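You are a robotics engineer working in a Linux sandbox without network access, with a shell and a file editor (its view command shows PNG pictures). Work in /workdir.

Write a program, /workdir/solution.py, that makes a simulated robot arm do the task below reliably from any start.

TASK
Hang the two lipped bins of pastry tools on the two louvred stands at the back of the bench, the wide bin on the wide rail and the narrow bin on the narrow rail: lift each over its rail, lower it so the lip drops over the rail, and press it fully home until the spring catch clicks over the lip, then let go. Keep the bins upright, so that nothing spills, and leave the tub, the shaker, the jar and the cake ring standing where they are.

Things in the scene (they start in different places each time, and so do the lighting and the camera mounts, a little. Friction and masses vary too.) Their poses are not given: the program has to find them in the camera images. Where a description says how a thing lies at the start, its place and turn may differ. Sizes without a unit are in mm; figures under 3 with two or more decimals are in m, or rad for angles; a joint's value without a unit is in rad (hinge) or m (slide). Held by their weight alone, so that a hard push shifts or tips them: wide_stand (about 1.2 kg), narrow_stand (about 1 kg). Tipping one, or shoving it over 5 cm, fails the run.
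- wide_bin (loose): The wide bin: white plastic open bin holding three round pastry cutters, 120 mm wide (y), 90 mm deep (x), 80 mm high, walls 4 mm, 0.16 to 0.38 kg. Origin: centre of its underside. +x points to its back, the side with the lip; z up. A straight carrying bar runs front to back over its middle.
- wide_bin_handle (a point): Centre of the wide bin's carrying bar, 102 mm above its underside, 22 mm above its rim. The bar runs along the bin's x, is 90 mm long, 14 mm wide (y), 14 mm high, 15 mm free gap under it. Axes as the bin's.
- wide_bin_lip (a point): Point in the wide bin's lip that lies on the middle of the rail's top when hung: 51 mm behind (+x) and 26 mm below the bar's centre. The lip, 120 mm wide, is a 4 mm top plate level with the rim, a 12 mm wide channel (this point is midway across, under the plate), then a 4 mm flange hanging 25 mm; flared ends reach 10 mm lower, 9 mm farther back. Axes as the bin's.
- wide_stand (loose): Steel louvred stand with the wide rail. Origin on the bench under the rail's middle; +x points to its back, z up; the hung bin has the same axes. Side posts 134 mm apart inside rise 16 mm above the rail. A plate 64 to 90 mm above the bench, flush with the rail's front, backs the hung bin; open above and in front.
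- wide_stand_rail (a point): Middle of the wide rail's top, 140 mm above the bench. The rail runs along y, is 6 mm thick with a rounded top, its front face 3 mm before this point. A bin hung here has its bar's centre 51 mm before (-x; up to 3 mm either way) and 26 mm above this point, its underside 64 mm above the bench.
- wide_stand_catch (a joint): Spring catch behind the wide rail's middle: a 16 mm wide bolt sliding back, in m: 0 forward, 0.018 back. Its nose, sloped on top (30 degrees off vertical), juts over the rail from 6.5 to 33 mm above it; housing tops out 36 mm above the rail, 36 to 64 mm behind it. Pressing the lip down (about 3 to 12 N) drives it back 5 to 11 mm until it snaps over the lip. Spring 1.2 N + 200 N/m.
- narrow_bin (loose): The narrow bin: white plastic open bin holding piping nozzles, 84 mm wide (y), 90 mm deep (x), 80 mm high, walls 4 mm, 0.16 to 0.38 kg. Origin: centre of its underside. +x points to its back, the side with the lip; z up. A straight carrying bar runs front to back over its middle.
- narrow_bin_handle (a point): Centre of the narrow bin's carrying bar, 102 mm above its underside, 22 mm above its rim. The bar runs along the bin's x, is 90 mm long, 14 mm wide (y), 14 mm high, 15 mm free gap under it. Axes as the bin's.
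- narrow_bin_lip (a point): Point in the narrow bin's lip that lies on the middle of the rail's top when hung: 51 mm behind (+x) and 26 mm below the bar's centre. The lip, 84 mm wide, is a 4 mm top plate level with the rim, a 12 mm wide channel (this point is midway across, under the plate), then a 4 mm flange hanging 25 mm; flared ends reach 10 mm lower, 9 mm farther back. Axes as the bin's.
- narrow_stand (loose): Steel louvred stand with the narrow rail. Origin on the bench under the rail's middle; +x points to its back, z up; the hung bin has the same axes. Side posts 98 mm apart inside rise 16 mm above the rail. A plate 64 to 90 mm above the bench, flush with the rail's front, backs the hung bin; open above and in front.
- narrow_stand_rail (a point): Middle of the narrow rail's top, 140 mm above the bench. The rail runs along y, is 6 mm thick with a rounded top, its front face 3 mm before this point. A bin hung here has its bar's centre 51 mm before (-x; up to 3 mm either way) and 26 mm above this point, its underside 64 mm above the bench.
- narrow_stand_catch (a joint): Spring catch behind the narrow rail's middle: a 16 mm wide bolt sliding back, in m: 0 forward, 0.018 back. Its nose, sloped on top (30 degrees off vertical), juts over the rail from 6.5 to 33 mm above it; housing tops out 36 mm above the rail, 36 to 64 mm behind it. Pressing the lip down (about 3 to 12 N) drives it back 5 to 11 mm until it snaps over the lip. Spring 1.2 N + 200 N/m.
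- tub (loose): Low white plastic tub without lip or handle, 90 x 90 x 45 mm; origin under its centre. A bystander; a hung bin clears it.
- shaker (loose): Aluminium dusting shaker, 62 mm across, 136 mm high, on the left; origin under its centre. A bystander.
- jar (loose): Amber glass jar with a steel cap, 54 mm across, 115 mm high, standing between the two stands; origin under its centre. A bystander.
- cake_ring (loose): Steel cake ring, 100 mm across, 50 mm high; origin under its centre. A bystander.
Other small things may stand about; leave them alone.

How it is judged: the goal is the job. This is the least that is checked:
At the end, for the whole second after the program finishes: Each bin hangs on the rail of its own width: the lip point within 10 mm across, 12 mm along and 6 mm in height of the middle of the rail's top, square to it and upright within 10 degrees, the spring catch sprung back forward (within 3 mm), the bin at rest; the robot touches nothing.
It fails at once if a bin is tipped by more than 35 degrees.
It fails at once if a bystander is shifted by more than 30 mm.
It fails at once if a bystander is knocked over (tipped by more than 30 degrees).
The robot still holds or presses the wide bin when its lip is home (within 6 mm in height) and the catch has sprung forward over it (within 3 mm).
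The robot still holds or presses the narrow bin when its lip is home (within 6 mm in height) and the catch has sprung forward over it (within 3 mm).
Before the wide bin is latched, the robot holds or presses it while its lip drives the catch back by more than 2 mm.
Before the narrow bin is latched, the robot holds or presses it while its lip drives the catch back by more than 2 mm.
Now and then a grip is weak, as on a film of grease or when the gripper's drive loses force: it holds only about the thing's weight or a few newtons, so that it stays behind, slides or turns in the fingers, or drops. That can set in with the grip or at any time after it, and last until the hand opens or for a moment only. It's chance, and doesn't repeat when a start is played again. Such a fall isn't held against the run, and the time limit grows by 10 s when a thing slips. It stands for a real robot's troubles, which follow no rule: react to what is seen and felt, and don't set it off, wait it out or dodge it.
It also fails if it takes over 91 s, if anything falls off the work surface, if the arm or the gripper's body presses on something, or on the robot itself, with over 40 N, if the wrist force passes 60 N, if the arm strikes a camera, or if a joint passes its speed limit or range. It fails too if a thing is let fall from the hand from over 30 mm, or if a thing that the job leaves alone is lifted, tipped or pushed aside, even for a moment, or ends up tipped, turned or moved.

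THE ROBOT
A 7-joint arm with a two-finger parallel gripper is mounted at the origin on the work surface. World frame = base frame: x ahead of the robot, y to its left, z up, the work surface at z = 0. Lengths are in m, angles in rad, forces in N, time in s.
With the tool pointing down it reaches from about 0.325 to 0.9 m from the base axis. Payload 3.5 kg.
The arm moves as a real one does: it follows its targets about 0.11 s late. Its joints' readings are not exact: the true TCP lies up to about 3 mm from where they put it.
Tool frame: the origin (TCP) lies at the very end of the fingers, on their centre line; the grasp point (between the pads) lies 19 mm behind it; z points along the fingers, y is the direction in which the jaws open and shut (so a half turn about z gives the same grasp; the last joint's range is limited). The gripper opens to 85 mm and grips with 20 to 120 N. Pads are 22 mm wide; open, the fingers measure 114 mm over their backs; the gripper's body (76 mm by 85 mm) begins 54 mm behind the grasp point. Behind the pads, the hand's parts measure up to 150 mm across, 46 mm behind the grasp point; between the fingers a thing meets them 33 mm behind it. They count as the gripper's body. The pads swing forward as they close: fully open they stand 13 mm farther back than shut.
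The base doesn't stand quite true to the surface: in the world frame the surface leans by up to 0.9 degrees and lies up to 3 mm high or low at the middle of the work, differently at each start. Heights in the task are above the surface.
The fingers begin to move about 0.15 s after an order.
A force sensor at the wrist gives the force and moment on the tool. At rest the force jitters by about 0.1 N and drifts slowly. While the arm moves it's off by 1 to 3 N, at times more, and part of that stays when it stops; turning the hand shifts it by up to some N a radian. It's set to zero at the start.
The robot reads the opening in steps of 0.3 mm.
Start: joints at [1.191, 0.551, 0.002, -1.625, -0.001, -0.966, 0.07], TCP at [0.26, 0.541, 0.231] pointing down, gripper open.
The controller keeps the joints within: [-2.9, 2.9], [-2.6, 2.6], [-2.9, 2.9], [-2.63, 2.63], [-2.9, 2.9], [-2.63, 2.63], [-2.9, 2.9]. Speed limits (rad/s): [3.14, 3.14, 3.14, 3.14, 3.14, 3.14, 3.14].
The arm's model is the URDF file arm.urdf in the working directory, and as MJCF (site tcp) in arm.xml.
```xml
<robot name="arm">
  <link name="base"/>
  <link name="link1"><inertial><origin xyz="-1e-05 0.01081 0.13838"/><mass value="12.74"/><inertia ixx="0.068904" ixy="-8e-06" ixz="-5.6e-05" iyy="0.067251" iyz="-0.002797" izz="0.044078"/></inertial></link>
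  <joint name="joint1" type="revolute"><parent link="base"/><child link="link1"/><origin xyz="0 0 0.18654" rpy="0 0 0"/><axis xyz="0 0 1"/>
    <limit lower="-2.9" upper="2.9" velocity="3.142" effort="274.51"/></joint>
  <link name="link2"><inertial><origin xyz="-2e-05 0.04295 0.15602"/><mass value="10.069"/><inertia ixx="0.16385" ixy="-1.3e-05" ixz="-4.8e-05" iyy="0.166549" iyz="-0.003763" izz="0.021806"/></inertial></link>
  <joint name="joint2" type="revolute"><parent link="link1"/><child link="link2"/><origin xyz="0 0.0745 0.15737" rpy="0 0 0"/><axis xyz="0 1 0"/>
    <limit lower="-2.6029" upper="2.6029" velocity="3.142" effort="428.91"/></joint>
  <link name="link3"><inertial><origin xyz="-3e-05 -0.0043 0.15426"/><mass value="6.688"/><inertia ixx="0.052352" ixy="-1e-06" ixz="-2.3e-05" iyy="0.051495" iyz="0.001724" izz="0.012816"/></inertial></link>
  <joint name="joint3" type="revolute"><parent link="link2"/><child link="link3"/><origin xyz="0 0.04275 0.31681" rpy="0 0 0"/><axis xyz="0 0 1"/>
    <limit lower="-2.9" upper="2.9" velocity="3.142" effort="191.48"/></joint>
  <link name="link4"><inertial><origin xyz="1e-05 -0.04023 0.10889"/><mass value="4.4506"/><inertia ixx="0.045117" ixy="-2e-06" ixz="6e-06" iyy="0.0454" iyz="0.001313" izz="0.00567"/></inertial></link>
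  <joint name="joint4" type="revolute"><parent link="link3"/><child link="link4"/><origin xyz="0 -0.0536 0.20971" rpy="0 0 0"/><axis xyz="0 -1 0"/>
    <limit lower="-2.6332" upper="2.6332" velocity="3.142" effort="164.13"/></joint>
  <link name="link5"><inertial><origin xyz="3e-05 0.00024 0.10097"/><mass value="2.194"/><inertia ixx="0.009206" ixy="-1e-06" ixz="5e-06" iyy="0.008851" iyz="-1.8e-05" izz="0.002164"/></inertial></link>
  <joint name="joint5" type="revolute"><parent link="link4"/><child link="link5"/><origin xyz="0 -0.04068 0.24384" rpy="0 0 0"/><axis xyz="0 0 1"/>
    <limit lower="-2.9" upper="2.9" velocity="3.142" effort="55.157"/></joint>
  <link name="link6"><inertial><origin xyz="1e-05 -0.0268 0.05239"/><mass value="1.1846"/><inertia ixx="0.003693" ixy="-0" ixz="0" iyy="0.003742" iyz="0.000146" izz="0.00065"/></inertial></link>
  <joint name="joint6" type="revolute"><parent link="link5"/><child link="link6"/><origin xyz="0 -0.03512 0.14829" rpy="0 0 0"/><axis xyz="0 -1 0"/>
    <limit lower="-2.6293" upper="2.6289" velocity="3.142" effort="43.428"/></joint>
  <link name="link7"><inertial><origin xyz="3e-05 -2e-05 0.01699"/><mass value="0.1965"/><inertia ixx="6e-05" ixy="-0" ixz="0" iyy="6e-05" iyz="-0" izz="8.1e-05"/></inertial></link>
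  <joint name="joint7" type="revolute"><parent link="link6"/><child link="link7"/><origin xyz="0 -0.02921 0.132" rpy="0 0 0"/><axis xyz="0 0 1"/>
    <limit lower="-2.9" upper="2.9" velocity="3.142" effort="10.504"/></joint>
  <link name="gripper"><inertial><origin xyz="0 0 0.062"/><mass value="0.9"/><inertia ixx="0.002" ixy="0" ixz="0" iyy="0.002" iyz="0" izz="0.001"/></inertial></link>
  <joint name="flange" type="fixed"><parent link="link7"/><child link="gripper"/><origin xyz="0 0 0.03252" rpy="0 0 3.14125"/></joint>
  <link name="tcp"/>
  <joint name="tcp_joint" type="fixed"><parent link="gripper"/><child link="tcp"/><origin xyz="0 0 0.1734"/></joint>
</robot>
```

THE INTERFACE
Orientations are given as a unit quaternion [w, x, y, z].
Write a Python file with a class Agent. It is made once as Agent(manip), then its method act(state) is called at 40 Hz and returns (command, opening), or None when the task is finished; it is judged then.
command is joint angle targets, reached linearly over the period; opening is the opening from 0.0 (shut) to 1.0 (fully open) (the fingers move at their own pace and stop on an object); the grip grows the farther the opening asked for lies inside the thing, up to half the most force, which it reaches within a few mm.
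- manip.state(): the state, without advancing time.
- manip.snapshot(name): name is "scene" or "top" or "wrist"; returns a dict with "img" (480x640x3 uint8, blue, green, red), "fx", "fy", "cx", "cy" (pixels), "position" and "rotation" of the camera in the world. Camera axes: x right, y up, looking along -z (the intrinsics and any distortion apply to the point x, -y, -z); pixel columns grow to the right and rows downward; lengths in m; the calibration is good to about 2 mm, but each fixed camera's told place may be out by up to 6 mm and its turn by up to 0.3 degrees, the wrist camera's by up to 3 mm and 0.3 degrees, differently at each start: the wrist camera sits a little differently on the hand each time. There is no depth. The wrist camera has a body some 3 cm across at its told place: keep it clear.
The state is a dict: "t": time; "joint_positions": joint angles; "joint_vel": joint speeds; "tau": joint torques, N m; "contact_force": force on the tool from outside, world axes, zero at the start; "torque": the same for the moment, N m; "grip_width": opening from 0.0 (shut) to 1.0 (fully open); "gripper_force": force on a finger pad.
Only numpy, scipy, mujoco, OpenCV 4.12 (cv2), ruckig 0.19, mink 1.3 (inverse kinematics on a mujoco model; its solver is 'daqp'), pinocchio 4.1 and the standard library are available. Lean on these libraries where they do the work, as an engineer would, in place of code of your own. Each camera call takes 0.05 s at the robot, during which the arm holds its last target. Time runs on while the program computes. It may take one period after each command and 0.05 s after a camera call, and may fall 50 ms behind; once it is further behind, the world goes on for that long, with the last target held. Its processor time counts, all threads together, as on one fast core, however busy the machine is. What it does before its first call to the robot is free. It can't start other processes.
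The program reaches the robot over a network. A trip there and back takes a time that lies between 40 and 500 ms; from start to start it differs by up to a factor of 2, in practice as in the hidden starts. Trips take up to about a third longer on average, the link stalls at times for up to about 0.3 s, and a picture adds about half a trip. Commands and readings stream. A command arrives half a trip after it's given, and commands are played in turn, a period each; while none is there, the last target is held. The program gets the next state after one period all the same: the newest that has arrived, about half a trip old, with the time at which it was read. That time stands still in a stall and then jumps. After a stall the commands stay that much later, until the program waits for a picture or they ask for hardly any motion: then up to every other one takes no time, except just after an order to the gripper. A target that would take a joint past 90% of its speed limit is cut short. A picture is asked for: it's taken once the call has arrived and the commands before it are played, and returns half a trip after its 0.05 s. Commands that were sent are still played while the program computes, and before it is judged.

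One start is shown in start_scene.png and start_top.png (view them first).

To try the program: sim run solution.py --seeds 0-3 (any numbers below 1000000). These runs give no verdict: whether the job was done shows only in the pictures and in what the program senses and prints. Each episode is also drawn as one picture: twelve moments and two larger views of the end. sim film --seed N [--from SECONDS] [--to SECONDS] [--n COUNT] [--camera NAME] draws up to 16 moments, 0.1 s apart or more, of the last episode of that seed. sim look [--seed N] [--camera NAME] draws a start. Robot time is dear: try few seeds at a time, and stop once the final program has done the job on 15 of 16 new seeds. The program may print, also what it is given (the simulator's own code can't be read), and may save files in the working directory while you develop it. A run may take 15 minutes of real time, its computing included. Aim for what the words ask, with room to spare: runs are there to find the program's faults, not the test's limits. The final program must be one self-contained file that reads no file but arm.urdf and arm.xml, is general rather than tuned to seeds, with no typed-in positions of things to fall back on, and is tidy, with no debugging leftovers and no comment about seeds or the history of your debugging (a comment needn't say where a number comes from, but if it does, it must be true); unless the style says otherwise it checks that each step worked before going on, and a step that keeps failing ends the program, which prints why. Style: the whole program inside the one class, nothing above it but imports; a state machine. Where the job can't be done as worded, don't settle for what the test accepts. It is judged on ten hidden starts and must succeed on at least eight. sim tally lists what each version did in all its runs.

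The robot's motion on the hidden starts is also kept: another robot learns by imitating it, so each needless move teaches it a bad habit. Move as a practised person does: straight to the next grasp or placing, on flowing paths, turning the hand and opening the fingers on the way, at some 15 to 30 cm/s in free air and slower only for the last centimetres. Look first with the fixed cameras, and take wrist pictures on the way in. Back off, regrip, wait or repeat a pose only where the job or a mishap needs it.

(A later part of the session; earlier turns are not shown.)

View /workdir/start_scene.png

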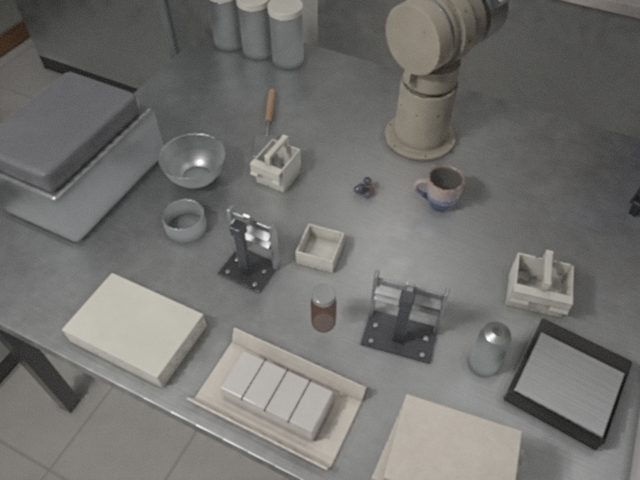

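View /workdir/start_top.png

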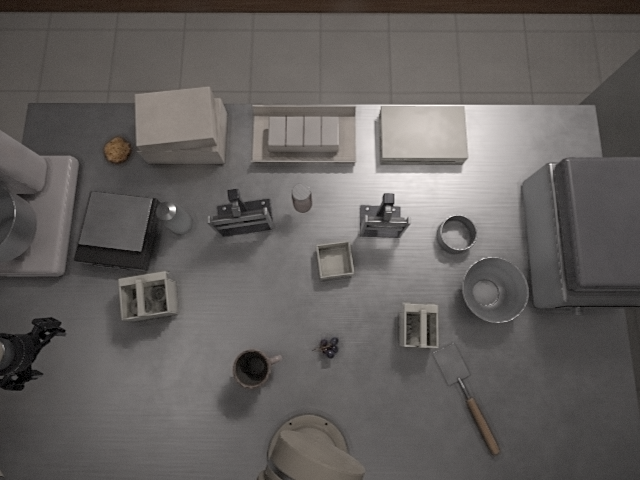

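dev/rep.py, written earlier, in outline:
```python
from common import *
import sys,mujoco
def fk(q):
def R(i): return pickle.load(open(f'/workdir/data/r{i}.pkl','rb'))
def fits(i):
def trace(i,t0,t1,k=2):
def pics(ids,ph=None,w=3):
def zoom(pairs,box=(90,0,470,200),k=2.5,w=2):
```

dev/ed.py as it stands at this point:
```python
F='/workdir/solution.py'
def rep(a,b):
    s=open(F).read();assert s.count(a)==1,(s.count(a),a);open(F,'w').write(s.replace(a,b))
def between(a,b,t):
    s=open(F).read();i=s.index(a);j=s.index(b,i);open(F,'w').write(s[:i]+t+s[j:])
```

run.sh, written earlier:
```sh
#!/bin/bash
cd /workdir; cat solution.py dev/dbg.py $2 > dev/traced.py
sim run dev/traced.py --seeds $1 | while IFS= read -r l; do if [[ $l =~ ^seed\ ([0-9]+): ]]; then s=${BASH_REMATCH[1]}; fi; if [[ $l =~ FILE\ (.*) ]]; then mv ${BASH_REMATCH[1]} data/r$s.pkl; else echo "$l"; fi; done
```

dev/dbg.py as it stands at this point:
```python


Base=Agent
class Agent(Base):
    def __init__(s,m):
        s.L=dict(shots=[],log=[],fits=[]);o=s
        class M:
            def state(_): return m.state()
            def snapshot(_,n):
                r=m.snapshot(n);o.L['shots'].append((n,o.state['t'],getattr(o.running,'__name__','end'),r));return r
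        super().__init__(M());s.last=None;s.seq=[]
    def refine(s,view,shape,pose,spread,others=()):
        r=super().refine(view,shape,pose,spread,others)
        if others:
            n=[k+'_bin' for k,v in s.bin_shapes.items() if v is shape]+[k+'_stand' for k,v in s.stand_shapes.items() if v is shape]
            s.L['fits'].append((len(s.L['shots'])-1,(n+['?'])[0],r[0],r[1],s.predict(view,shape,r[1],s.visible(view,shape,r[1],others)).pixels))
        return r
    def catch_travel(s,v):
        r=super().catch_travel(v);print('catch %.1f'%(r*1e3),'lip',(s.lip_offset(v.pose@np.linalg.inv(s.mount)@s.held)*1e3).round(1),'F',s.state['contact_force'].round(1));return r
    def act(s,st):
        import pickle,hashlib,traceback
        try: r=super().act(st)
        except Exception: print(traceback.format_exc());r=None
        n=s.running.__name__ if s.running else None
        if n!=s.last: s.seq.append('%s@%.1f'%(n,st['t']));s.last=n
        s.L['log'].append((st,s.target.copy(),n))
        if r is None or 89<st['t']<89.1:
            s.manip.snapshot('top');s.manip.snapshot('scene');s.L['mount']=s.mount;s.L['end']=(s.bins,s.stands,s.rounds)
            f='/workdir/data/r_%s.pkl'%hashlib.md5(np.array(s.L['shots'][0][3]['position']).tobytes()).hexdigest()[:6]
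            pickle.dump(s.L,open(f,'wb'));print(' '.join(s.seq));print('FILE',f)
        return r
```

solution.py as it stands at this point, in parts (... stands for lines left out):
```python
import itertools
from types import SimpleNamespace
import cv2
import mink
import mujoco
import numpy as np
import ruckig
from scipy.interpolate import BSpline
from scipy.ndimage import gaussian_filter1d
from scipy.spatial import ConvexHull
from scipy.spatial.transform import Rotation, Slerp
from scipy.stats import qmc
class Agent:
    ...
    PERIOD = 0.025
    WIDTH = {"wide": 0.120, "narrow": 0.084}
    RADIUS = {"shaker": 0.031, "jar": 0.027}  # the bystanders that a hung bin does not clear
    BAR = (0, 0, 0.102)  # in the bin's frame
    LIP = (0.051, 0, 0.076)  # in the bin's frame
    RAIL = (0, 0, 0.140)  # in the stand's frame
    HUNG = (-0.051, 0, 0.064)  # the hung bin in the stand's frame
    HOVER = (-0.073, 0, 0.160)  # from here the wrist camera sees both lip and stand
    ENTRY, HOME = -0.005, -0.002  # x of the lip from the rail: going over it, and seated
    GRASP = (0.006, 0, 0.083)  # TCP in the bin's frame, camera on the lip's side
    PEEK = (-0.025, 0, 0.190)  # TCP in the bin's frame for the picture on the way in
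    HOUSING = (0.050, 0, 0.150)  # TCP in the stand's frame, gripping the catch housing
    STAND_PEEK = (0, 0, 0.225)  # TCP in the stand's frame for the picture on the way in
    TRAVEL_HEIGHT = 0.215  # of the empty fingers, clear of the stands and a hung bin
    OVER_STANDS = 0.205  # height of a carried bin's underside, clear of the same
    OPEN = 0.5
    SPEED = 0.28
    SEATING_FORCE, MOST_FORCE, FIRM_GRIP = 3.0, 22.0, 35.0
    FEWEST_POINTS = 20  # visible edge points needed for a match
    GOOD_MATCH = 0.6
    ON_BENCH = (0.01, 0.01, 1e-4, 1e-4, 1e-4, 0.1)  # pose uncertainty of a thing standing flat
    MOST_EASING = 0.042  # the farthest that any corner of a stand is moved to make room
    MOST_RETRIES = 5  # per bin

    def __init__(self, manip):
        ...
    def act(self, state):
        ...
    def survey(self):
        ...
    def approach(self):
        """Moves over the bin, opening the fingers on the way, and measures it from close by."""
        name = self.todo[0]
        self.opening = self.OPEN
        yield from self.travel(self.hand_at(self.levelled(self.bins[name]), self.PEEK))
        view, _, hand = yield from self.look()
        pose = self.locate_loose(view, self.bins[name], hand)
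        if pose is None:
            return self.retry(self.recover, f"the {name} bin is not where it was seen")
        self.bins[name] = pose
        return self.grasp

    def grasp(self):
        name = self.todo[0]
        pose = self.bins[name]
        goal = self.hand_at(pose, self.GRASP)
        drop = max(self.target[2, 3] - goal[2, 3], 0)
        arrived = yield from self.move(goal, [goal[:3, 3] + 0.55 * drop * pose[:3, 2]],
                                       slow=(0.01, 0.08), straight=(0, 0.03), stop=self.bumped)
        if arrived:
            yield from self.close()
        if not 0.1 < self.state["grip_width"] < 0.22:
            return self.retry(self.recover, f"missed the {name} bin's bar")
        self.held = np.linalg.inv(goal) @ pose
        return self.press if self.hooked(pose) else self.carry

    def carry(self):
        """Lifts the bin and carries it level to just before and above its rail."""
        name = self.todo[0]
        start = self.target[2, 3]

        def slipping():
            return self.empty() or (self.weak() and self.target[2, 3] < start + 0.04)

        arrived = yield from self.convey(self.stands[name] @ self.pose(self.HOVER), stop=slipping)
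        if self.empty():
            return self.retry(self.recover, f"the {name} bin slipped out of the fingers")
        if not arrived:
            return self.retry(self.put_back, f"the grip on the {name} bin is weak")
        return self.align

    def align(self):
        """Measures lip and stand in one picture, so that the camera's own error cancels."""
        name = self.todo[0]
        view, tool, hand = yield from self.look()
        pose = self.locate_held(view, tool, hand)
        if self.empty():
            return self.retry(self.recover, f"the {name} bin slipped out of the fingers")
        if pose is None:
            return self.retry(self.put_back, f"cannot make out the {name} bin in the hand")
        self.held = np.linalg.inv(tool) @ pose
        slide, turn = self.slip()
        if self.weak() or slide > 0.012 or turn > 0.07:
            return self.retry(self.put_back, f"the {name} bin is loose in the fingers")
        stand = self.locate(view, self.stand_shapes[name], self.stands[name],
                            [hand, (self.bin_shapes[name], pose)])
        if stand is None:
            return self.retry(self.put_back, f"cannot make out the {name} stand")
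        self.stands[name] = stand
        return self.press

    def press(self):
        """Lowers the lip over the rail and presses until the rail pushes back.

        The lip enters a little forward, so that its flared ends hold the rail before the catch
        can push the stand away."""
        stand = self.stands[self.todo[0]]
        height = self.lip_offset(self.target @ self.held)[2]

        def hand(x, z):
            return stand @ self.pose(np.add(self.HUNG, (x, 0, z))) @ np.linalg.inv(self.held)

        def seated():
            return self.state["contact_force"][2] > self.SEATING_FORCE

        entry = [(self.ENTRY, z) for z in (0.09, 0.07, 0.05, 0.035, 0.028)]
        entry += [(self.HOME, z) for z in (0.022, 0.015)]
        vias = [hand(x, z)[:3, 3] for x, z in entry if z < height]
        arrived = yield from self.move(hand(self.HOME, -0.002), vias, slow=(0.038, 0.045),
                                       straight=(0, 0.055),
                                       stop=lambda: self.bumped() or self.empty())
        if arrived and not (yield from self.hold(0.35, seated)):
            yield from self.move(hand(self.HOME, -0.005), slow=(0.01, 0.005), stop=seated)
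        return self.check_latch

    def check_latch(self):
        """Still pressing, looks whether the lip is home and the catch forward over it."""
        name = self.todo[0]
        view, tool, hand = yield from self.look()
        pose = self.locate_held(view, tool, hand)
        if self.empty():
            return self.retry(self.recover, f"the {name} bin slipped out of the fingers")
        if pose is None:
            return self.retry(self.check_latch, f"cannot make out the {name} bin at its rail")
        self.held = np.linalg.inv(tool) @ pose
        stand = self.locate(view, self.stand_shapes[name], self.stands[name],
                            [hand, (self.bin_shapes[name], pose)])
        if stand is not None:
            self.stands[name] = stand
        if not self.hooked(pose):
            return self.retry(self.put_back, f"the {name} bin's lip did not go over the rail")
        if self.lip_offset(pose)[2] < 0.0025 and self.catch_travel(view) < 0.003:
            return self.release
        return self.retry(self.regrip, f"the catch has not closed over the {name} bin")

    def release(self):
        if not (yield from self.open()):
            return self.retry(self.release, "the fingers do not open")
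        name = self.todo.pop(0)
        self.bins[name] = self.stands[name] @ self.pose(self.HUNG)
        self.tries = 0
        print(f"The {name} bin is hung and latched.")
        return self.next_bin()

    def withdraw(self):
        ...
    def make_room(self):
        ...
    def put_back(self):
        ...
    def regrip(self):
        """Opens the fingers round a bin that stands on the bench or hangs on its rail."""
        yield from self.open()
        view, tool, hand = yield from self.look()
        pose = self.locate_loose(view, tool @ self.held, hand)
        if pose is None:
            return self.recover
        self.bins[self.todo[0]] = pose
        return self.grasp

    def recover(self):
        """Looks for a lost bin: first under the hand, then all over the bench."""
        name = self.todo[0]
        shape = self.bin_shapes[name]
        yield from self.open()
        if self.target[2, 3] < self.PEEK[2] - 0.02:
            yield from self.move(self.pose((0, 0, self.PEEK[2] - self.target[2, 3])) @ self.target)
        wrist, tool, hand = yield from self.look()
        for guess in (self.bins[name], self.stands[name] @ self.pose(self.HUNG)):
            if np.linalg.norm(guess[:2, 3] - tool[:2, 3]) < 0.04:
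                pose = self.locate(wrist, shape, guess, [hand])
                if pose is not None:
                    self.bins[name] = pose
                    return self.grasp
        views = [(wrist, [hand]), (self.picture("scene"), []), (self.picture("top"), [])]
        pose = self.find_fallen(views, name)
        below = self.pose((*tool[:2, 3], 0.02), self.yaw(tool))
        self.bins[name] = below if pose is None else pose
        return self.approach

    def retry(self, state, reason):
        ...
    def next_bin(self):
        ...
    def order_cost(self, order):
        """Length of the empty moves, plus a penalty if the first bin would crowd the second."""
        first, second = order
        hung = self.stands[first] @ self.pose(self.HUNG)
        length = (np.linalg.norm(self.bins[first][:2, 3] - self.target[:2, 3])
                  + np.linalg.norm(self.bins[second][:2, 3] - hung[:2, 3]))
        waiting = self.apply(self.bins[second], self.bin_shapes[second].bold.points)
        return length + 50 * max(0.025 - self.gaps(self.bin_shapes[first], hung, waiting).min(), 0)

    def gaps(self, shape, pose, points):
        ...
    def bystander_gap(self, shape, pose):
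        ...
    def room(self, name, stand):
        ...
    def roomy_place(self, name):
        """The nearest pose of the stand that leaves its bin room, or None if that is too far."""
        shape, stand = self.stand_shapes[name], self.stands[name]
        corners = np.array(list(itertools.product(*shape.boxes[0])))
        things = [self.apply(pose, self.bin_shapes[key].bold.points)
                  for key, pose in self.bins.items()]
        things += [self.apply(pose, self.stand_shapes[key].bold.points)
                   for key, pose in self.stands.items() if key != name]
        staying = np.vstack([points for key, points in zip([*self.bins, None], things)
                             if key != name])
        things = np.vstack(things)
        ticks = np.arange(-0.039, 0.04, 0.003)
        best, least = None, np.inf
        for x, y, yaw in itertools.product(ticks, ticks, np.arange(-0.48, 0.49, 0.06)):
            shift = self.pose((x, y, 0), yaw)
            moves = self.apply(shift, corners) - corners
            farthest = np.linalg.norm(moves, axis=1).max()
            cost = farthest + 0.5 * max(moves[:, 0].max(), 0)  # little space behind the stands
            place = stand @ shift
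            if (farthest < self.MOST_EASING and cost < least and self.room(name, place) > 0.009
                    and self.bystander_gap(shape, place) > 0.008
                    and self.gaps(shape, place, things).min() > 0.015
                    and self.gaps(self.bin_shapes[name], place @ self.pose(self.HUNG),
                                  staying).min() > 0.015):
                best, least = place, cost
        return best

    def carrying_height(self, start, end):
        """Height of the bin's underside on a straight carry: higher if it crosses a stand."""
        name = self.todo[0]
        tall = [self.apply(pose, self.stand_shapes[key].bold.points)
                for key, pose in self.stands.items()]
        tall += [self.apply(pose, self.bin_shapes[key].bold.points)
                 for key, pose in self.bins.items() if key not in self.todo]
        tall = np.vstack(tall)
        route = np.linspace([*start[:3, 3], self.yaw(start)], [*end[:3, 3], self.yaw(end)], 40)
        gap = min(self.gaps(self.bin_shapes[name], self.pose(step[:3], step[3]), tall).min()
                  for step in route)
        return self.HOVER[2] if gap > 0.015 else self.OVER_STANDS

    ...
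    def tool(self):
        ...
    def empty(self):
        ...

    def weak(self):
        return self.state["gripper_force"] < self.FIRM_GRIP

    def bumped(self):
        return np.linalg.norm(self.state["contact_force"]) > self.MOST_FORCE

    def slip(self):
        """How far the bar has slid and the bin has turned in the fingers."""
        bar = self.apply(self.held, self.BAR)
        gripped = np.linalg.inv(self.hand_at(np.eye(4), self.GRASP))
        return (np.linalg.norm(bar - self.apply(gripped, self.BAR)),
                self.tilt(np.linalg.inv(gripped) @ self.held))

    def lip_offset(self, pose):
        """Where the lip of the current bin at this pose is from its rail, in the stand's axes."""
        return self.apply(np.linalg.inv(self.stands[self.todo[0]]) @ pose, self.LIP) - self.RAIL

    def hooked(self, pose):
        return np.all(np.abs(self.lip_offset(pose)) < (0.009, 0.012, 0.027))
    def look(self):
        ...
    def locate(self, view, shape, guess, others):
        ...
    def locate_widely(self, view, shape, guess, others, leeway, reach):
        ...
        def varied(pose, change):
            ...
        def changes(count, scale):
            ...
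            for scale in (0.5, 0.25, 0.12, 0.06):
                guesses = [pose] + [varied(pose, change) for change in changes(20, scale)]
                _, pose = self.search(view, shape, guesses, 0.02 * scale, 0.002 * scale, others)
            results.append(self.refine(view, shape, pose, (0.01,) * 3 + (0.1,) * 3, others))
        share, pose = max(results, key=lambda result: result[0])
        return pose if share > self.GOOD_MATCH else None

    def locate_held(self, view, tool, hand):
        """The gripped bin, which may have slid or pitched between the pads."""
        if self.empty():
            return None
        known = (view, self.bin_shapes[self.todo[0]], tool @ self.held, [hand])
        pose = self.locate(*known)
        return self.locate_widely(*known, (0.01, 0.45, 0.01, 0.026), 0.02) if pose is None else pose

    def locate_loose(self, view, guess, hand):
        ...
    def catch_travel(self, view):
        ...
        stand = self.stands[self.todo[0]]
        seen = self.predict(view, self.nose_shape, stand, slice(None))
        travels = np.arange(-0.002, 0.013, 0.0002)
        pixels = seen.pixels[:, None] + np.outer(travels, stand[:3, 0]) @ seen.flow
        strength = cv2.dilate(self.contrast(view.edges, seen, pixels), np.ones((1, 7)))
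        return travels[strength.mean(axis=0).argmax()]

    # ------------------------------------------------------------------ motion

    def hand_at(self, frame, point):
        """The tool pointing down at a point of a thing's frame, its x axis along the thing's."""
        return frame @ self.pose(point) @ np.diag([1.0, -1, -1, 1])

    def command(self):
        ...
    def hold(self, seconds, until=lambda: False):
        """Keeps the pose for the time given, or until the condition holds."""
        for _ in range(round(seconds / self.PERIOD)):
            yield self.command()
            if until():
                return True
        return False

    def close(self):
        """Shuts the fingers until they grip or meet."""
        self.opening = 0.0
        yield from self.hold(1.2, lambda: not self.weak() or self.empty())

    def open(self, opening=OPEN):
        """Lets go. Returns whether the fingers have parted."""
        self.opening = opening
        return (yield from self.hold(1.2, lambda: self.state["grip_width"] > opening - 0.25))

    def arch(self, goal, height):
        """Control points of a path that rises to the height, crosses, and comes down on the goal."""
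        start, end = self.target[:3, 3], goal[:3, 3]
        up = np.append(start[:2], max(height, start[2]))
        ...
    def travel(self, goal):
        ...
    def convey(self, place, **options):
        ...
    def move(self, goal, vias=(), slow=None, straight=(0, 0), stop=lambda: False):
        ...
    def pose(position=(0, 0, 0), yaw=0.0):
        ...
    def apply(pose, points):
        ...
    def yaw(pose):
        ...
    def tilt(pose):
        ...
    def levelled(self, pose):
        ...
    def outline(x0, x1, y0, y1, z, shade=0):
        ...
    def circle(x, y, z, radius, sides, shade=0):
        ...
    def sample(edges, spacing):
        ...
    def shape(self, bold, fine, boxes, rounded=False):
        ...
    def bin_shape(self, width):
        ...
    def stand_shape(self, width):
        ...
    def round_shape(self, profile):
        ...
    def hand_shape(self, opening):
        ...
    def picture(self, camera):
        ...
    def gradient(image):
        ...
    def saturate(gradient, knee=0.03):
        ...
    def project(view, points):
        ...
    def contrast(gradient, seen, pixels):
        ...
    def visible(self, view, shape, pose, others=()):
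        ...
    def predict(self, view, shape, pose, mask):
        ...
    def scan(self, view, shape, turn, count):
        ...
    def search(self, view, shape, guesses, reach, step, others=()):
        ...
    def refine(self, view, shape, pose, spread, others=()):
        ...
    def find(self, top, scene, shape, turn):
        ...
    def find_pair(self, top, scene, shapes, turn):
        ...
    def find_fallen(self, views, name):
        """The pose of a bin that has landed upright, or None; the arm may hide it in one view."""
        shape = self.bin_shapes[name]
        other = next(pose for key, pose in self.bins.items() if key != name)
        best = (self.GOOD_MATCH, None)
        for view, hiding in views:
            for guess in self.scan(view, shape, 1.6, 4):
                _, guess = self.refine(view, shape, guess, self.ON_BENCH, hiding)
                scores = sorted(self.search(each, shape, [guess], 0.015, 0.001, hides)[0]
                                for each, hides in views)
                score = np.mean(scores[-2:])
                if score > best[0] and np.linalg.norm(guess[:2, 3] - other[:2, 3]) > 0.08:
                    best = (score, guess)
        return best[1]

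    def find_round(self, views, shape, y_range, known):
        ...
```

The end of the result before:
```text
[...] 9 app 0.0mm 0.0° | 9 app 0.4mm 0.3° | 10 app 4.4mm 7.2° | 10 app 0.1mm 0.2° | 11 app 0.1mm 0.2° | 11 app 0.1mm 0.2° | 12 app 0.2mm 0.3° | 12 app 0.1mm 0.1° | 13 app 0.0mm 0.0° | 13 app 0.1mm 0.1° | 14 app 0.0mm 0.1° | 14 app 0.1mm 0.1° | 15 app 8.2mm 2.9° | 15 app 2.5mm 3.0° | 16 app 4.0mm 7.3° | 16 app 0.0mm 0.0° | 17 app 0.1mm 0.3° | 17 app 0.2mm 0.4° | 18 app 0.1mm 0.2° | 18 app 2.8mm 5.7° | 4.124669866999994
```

```bash
cd /workdir/dev; export OMP_NUM_THREADS=1
python -c "
from rep import *
for i in list(range(1,19)):
    x=[(round(s['t'],2),round(s['gripper_force'])) for s,T,n in R(i)['log'] if n in('carry','align','press') and s['gripper_force']<55]
    if x: print(i,x[:14])"
python - <<'E'
from ed import *
rep('''        self.held = np.linalg.inv(goal) @ pose
''','''        self.held = np.linalg.inv(goal) @ pose
        if self.weak():
            return self.retry(self.regrip, f"the grip on the {name} bin is weak")
''')
between('''        slide, turn = self.slip()''','''            return self.retry(self.put_back, f"the {name} bin is loose''','''        if not self.secure():
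''')
between("    def slip(self)","    def lip_offset",'''    def secure(self):
        """Whether the bin still sits well enough between the pads to be hung as it is."""
        moved = self.hand_at(np.eye(4), self.GRASP) @ self.held
        slide = np.linalg.norm(self.apply(moved, self.BAR) - self.BAR)
        return slide < 0.015 and self.tilt(moved) < (0.07 if self.weak() else 0.2)

''')
between('''        def seated():''','''    def check_latch''','''        def seated():
            return self.state["contact_force"][2] > self.SEATING_FORCE

        def upset():
            return self.bumped() or self.empty() or self.weak() != was_weak

        entry = [(self.ENTRY, z) for z in (0.09, 0.07, 0.05, 0.035, 0.028)]
        entry += [(self.HOME, z) for z in (0.022, 0.015)]
        vias = [hand(x, z)[:3, 3] for x, z in entry if z < height]
        arrived = yield from self.move(hand(self.HOME, -0.0026), vias, slow=(0.038, 0.045),
                                       straight=(0, 0.055), stop=upset)
        if arrived and not (yield from self.hold(0.35, seated)):
            yield from self.move(hand(self.HOME, -0.0055), slow=(0.01, 0.006), stop=seated)
        return self.check_latch

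''')
rep('''self.target @ self.held)[2]

''','''self.target @ self.held)[2]
        was_weak = self.weak()

''')
between('''        if not self.hooked(pose):
            return self.retry(self.put_back''','''    def release''','''        across, along, height = self.lip_offset(pose)
        if self.hooked(pose) and height < 0.002 and self.catch_forward(view):
            return self.release
        reason = f"the catch has not closed over the {name} bin"
        in_line = (abs(across) < 0.009 and abs(along) < 0.007) or height > 0.06
        if self.hooked(pose) and (self.weak() or not self.secure()):
            return self.retry(self.regrip, reason)
        if self.hooked(pose) or (in_line and self.secure() and not self.bumped()):
            return self.retry(self.press, reason)
        return self.retry(self.put_back, f"the {name} bin's lip did not go over the rail")

''')
between("    def locate_held","    # ------------------------------------------------------------------ motion",'''    def locate_close(self, view, guess, hand):
        """The bin in or just under the hand, where it may have slid or pitched; or None."""
        known = (view, self.bin_shapes[self.todo[0]], guess, [hand])
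        pose = self.locate(*known)
        if pose is not None:
            x, _, z = self.apply(np.linalg.inv(guess) @ pose, self.LIP) - self.LIP
            if np.hypot(x, z) < 0.003:
                return pose
        return self.locate_widely(*known, (0.01, 0.45, 0.03, 0.026), 0.02)

    def catch_forward(self, view):
        """Whether the edges of the catch's nose show where they lie when it is forward."""
        stand = self.stands[self.todo[0]]
        seen = self.predict(view, self.nose_shape, stand, slice(None))
        travels = np.arange(-0.002, 0.011, 0.0002)
        pixels = seen.pixels[:, None] + np.outer(travels, stand[:3, 0]) @ seen.flow
        match = cv2.dilate(self.contrast(view.edges, seen, pixels), np.ones((1, 7))).mean(axis=0)
        return match[travels < 0.002].max() > 0.85 * match.max()

''')
s=open(F).read()
old='''        pose = self.locate_held(view, tool, hand)
        if self.empty():
            return self.retry(self.recover, f"the {name} bin slipped out of the fingers")
'''
assert s.count(old)==2
s=s.replace(old,'''        if self.empty():
            return self.retry(self.recover, f"the {name} bin slipped out of the fingers")
        pose = self.locate_close(view, tool @ self.held, hand)
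''');open(F,'w').write(s)
rep('''        pose = self.locate_loose(view, self.bins[name], hand)
''','''        known = (view, self.bin_shapes[name], self.bins[name], [hand])
        pose = self.locate(*known)
        if pose is None:  # after a fall it may lean on something
            pose = self.locate_widely(*known, (0.4, 0.4, 0.4, 0.025), 0.04)
''')
rep("self.locate_loose(view, tool @ self.held, hand)","self.locate_close(view, tool @ self.held, hand)")
between('''        shape = self.bin_shapes[name]
        yield from self.open()''','''        if self.target[2, 3] < self.PEEK''','''        yield from self.open()
''')
rep("self.locate(wrist, shape, guess, [hand])","self.locate_close(wrist, guess, hand)")
between("    def close(self)","    def open",'''    def close(self):
        """Shuts the fingers until they grip firmly, meet, or stall with a weak grip."""
        self.opening = 0.0
        yield from self.hold(1.2, lambda: self.state["grip_width"] < 0.2 or not self.weak())
        if self.weak():
            since = self.state["t"]
            yield from self.hold(0.5, lambda: self.state["t"] > since + 0.15 or not self.weak())

''')
rep("3.0, 22.0, 35.0","3.0, 24.0, 45.0")
between("        things = [self.apply(pose, self.bin_shapes","        ticks = np.arange(-0.039",'''        other = [key for key in self.WIDTH if key != name]
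        things, staying = self.outlines(self.bins, other), self.outlines(other, other)
''')
between("        tall = [self.apply","        route =",'''        tall = self.outlines(set(self.bins) - set(self.todo), self.stands)
''')
rep("self.apply(self.bins[second], self.bin_shapes[second].bold.points)","self.outlines([second], [])")
rep("    def gaps(",'''    def outlines(self, bins, stands):
        """Points along the bold edges of the named bins and stands."""
        things = [(self.bin_shapes[name], self.bins[name]) for name in bins]
        things += [(self.stand_shapes[name], self.stands[name]) for name in stands]
        return np.vstack([self.apply(pose, shape.bold.points) for shape, pose in things])

    def gaps(''')
d=open('dbg.py').read().replace("catch_travel","catch_forward").replace("'catch %.1f'%(r*1e3)","'catch',r");open('dbg.py','w').write(d)
E
cat > mkfault.sh <<'E'
cat > /workdir/dev/fault.py <<EOF

Traced=Agent
class Agent(Traced):
    # (bins left, state, lip height or seconds trigger, opening, duration)
    plan=$1
    on=None;t0=0;ph=None
    def act(s,st):
        r=super().act(st)
        if r is None: return r
        if s.last!=s.ph: s.ph=s.last;s.t0=st['t']
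        if s.on is None and s.plan and len(s.todo)==s.plan[0][0] and s.last==s.plan[0][1]:
            if (s.lip_offset(s.target@s.held)[2]<s.plan[0][2]) if s.last=='press' else st['t']-s.t0>s.plan[0][2]:
                f=s.plan.pop(0);s.on=(f[3],st['t']+f[4]);print('FAULT',f,round(st['t'],1))
        if s.on and (st['t']>s.on[1] or r[1]>0): s.on=None
        return (r[0],s.on[0]) if s.on else r
EOF
E
f(){ bash mkfault.sh "$2"; ./run.sh $1 dev/fault.py | grep -v -e printed -e "1 run"; }
f 20 "[(2,'carry',.7,.3,.35),(1,'press',.03,.25,.3)]"
f 13 "[(2,'carry',.6,.185,.1),(1,'press',.07,.163,9)]"
```

```text
10 [(6.59, 55), (6.62, 41), (6.64, 36), (6.67, 35), (6.69, 34), (6.72, 34), (6.75, 34), (6.76, 34), (6.78, 34), (6.82, 34), (6.84, 34), (6.87, 34), (6.88, 34), (6.91, 34)]
12 [(10.92, 55)]
18 [(7.75, 46), (7.78, 30), (7.79, 24), (7.82, 23), (7.84, 21)]
seed 20: ran (51.11 s, 33.86 s of it while the program computed)
  peaks (forces smoothed over 0.04 s; joint_speed as a share of its limit): {'wrist_N': 6.85, 'joint_speed': 0.34}
    FAULT (2, 'carry', 0.7, 0.3, 0.35) 6.6
    Trying again: the narrow bin slipped out of the fingers.
    Trying again: the narrow bin is not where it was seen.
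    Trying again: the narrow bin is not where it was seen.
    Trying again: the narrow bin is not where it was seen.
    Trying again: the narrow bin is not where it was seen.
    Stopping: the narrow bin is not where it was seen.
    survey@0.0 approach@0.0 grasp@3.7 carry@5.8 recover@7.8 approach@8.5 recover@10.9 approach@14.9 recover@19.1 approach@23.4 recover@27.5 approach@32.4 recover@36.5 approach@41.0 None@45.0
seed 20 drawn, picture: /workdir/pics/film_49_20.png
seed 13: ran (33.55 s, 4.7 s of it while the program computed)
  peaks (forces smoothed over 0.04 s; joint_speed as a share of its limit): {'wrist_N': 8.76, 'joint_speed': 0.31}
    FAULT (2, 'carry', 0.6, 0.185, 0.1) 6.2
    Trying again: the narrow bin slipped out of the fingers.
    catch True lip [-1.1 -0.4  0.4] F [-0.7  1.   6.4]
    The narrow bin is hung and latched.
    FAULT (1, 'press', 0.07, 0.163, 9) 25.3
    Trying again: the catch has not closed over the wide bin.
    catch True lip [-1.5 -0.5 -0.1] F [-3.1  1.7  7.8]
    The wide bin is hung and latched.
    survey@0.0 approach@0.0 grasp@3.6 carry@5.6 recover@6.9 approach@7.6 grasp@10.8 carry@13.0 align@15.1 press@15.2 check_latch@17.8 release@17.9 approach@18.7 grasp@20.5 carry@22.8 align@24.3 press@24.3 check_latch@25.9 press@26.0 check_latch@28.9 release@28.9 withdraw@30.8 None@31.6
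seed 13 drawn, picture: /workdir/pics/film_50_13.png
```

View /workdir/pics/film_49_20.png

```bash
cd /workdir/dev; python -c "
from rep import *
fits(13);trace(20,6.6,8,3);trace(13,28.5,31,4)"; cd ..; sim film --seed 20 --from 6.9 --to 8.0 --n 12
```

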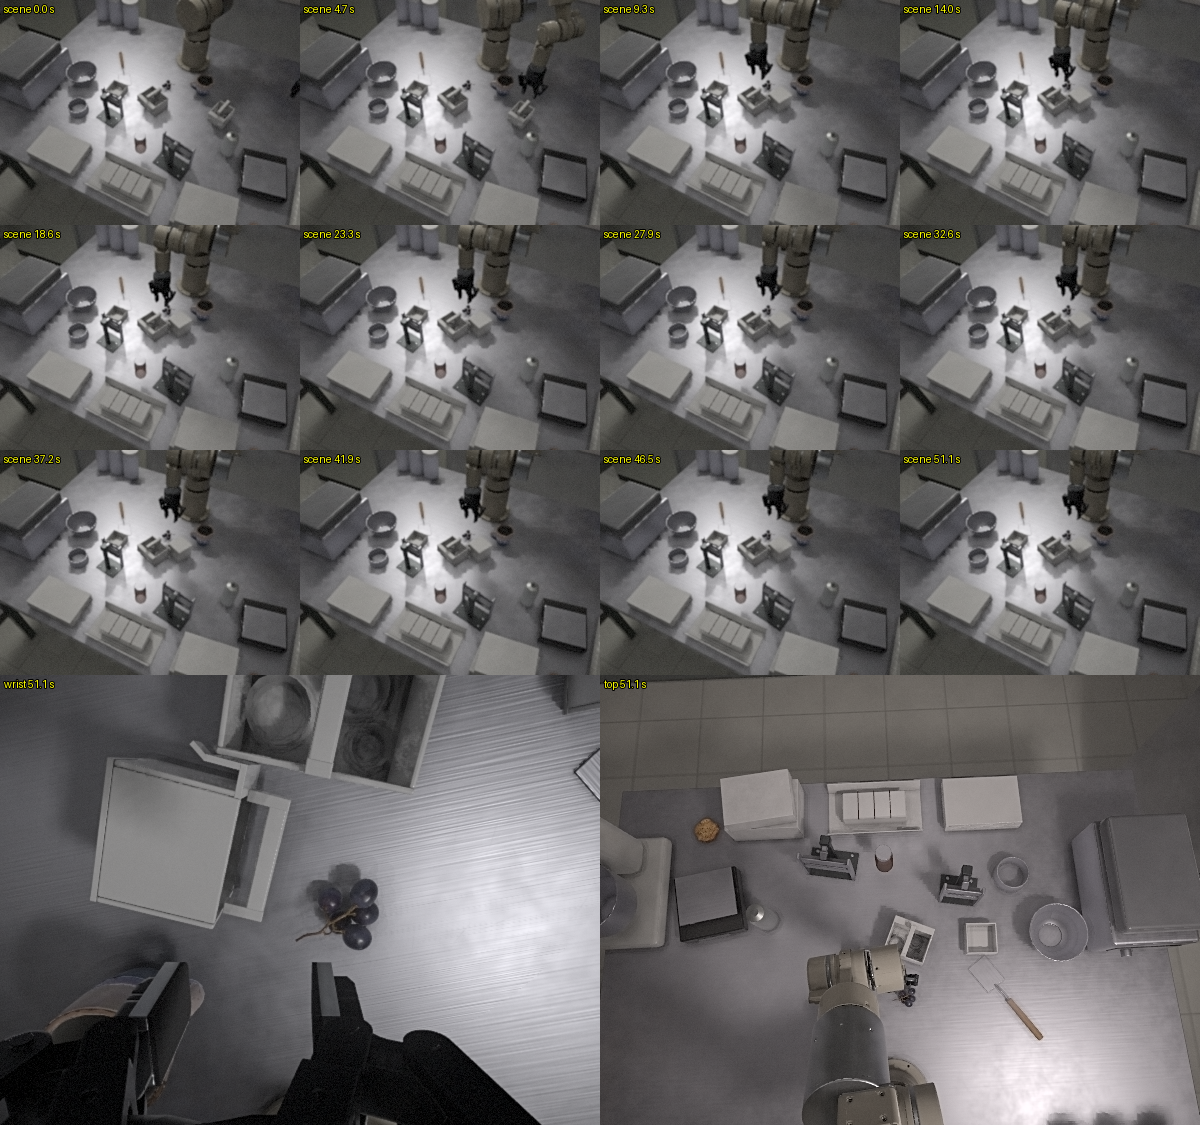

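```text
13 3 3.6 approach narrow_bin 0.90 [365.0 293.3   4.7] [ 0.2 -0.2 26.8] bar in hand [ 23.5  -5.7 -85.3] [ 0.2 -0.1 -0.6]
13 6 8.2 recover narrow_bin 1.00 [403.6 368.3   0.0] [-0.0 -0.0 57.4] bar in hand [-379.2  377.8 -916.6] [23.6 14.6 61.5]
13 6 8.2 recover narrow_bin 0.62 [393.3 352.1   0.0] [-0.0 -0.0 57.7] bar in hand [-388.0  361.4 -911.8] [23.7 14.4 61.8]
13 6 8.2 recover narrow_bin 0.38 [446.5 339.6  -0.0] [-0.0  0.0 55.0] bar in hand [-340.7  349.8 -936.4] [23.0 15.5 59.2]
13 6 8.2 recover narrow_bin 0.68 [413.2 383.4   0.0] [-0.0 -0.0 57.4] bar in hand [-371.0  393.1 -921.1] [23.6 14.6 61.5]
13 7 10.8 approach narrow_bin 0.96 [402.6 367.5   4.7] [ 0.3 -0.3 57.6] bar in hand [ 27.2  -6.0 -83.8] [ 0.3 -0.2 -0.3]
13 8 15.2 align narrow_bin 0.78 [588.0 151.7 158.8] [ 0.2  0.5 -7.9] bar in hand [-5.9 -0.4 18.9] [ 0.3  0.4 -0.1]
13 8 15.2 align narrow_stand 0.97 [661.3 133.1   3.0] [-0.3  0.6 -8.6] lip [-25.8   6.4  91.1] [ 0.6 -0.0  0.7]
13 9 17.9 check_latch narrow_bin 0.77 [611.9 141.2  66.7] [-0.4 -0.1 -8.5] bar in hand [-5.7 -0.3 19.6] [ 0.2 -0.1 -0.0]
13 9 17.9 check_latch narrow_stand 0.84 [661.5 133.8   2.3] [-0.3  0.7 -8.4] lip [-1.1 -0.4  0.4] [-0.0 -0.8 -0.1]
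13 10 20.5 approach wide_bin 0.86 [492.1 -95.3   2.4] [-0.0 -0.4  3.3] bar in hand [ 24.4  -5.6 -87.7] [ 0.1 -0.2 -0.4]
13 11 24.3 align wide_bin 0.80 [ 544.1 -174.6  159.6] [-0.2  1.0 -3.4] bar in hand [-5.6  0.0 18.7] [-0.2  1.0 -0.0]
13 11 24.3 align wide_stand 0.96 [ 617.4 -187.0    1.6] [-0.2  0.7 -3.8] lip [-24.4   7.1  92.9] [0.1 0.3 0.4]
13 12 26.0 check_latch wide_bin 0.81 [ 559.2 -182.9   95.3] [-0.3  2.4 -3.8] bar in hand [-6.1 -0.0 18.3] [-0.3  2.7 -0.0]
13 12 26.0 check_latch wide_stand 0.93 [ 617.5 -186.5    1.4] [-0.2  0.8 -3.7] lip [-6.7 -0.4 27.6] [-0.1  1.6 -0.1]
13 13 28.9 check_latch wide_bin 0.68 [ 566.0 -183.1   64.9] [-0.2  0.5 -3.7] bar in hand [-5.4  0.0 21.2] [-0.3  2.3 -0.1]
13 13 28.9 check_latch wide_bin 0.74 [ 567.8 -183.2   64.2] [-0.2 -0.7 -3.7] bar in hand [-5.8  0.0 20.4] [-0.2  1.0 -0.1]
13 13 28.9 check_latch wide_bin 0.54 [ 538.3 -183.1   95.7] [-0.3 25.1 -3.8] bar in hand [ 9.9 -1.6 41.9] [-0.4 26.9 -0.2]
13 13 28.9 check_latch wide_bin 0.75 [ 570.4 -183.4   63.2] [-0.2 -2.5 -3.7] bar in hand [-6.4 -0.1 19.4] [-0.2 -0.7 -0.0]
13 13 28.9 check_latch wide_bin 0.75 [ 570.4 -183.4   63.2] [-0.2 -2.5 -3.7] bar in hand [-6.4 -0.1 19.4] [-0.2 -0.7 -0.1]
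13 13 28.9 check_latch wide_bin 0.75 [ 570.4 -183.4   63.2] [-0.1 -2.5 -3.7] bar in hand [-6.4 -0.1 19.4] [-0.2 -0.7 -0.1]
13 13 28.9 check_latch wide_bin 0.75 [ 570.4 -183.4   63.2] [-0.2 -2.5 -3.7] bar in hand [-6.4 -0.1 19.4] [-0.2 -0.7 -0.1]
13 13 28.9 check_latch wide_stand 0.91 [ 617.2 -186.0    1.4] [-0.1  0.9 -3.7] lip [-1.5 -0.5 -0.1] [-0.0 -3.4  0.0]
6.63 carry [368.3 245.4 237.6] [364.1 273.3 177.6] [1.3 1.4 0.3] [ 1.0 -1.0  0.2] 0.152 58.9
6.70 carry [372.8 226.9 241.0] [361.9 271.2 176.5] [ 0.1  1.3 -3.0] [ 0.5 -0.6  0.1] 0.152 58.9
6.77 carry [377.8 206.7 242.3] [358.4 267.4 179.0] [-1.8  0.1 -6.6] [-0.6  1.5  0.1] 0.152 58.8
6.83 carry [382.8 186.3 242.8] [359.1 265.7 193.0] [-0.5  0.3 -3.5] [-0.3  0.5  0.1] 0.152 58.8
6.92 carry [387.8 165.9 243.0] [363.0 263.3 216.7] [-1.1  0.8 -0.6] [1.6 0.1 0.1] 0.152 58.9
6.99 carry [392.8 145.5 243.0] [365.6 255.9 229.4] [-0.2  0.9  0.8] [1.4 0.2 0.2] 0.152 58.9
7.06 carry [397.8 125.1 243.0] [368.8 243.6 236.8] [0.3 1.7 0.9] [1.1 0.7 0.2] 0.156 32.2
7.14 carry [402.9 104.7 243.0] [374.1 223.1 241.0] [ 0.9 -0.3  0.3] [0.2 0.1 0.1] 0.287 0.0
7.23 carry [407.9  84.3 243.0] [379.5 197.9 242.0] [ 2.7  1.9 -0.0] [-0.0  0.2  0.1] 0.299 0.0
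7.27 carry [412.9  63.9 243.0] [381.4 188.6 242.2] [-0.7  1.9 -0.1] [-0.1  0.2  0.1] 0.299 0.0
7.38 carry [417.9  43.6 243.0] [388.3 159.0 242.4] [-0.1  0.7 -0.2] [-0.0  0.1  0.2] 0.299 0.0
7.45 carry [422.9  23.2 243.0] [393.3 138.6 242.4] [ 1.2  0.6 -0.1] [-0.0  0.1  0.1] 0.272 0.0
7.53 carry [427.9   2.8 243.0] [398.8 116.0 242.4] [ 2.2 -1.3 -0.7] [0.0 0.1 0.1] 0.128 0.0
7.60 carry [432.8 -17.1 243.0] [403.3  97.9 242.4] [ 1.7 -0.8 -1.7] [-0.1  0.2  0.2] 0.016 0.0
7.67 carry [435.9 -29.6 243.0] [407.9  77.5 242.3] [ 2.5 -0.4 -1.0] [-0.1  0.4  0.1] 0.000 0.0
7.74 carry [436.4 -31.9 243.0] [412.3  59.5 242.4] [ 1.4  0.3 -0.8] [0.0 0.1 0.1] 0.000 0.0
7.82 recover [436.4 -31.9 243.0] [417.4  39.2 242.5] [ 1.1  1.7 -0.1] [-0.1  0.1  0.1] 0.000 0.0
7.90 recover [436.4 -31.9 243.0] [422.9  16.7 242.4] [-0.9  1.3  0.8] [0.0 0.1 0.1] 0.000 0.0
7.97 recover [436.4 -31.9 243.0] [427.3  -1.4 242.4] [-0.1  1.8  0.7] [-0.2  0.0  0.1] 0.000 0.0
28.58 press [ 573.6 -183.1  145.7] [ 573.7 -183.0  147.4] [-0.4  0.8  0.7] [ 0.5  0.9 -0.3] 0.164 3.4
28.69 press [ 573.6 -183.1  145.2] [ 573.5 -183.1  147.2] [-1.6  1.4  4.5] [ 2.3  3.1 -0.1] 0.164 3.9
28.78 press [ 573.6 -183.1  145.0] [ 573.3 -183.2  147.0] [-2.6  1.8  7.1] [ 3.1  5.4 -0.0] 0.164 4.3
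28.89 check_latch [ 573.6 -183.1  145.0] [ 573.1 -183.2  146.4] [-3.1  1.7  7.9] [ 3.0  6.0 -0.0] 0.164 4.3
30.38 release [ 573.6 -183.1  145.0] [ 573.0 -183.2  145.7] [-2.9  1.6  7.8] [2.8 6.3 0.1] 0.164 4.4
30.51 release [ 573.6 -183.1  145.0] [ 573.0 -183.2  145.7] [-3.1  1.7  7.8] [2.7 6.3 0.1] 0.164 4.4
30.59 release [ 573.6 -183.1  145.0] [ 573.0 -183.2  145.7] [-3.0  1.7  8.0] [2.7 6.2 0.1] 0.164 4.4
30.68 release [ 573.6 -183.1  145.0] [ 573.5 -183.3  145.6] [ 1.0 -0.3 -0.1] [-0.2 -0.5 -0.0] 0.180 0.0
30.80 withdraw [ 573.6 -183.1  145.3] [ 573.8 -183.3  144.9] [ 0.1 -0.3 -0.1] [-0.0  0.4 -0.1] 0.375 0.0
30.89 withdraw [ 573.6 -183.1  149.5] [ 573.7 -183.3  144.9] [-0.0  0.3 -0.4] [ 0.0  0.6 -0.0] 0.499 0.0
31.00 withdraw [ 573.6 -183.1  161.5] [ 573.7 -183.4  144.9] [ 0.3  0.3 -0.0] [-0.0  0.5 -0.1] 0.499 0.0
picture: /workdir/pics/part_0_20.png
```

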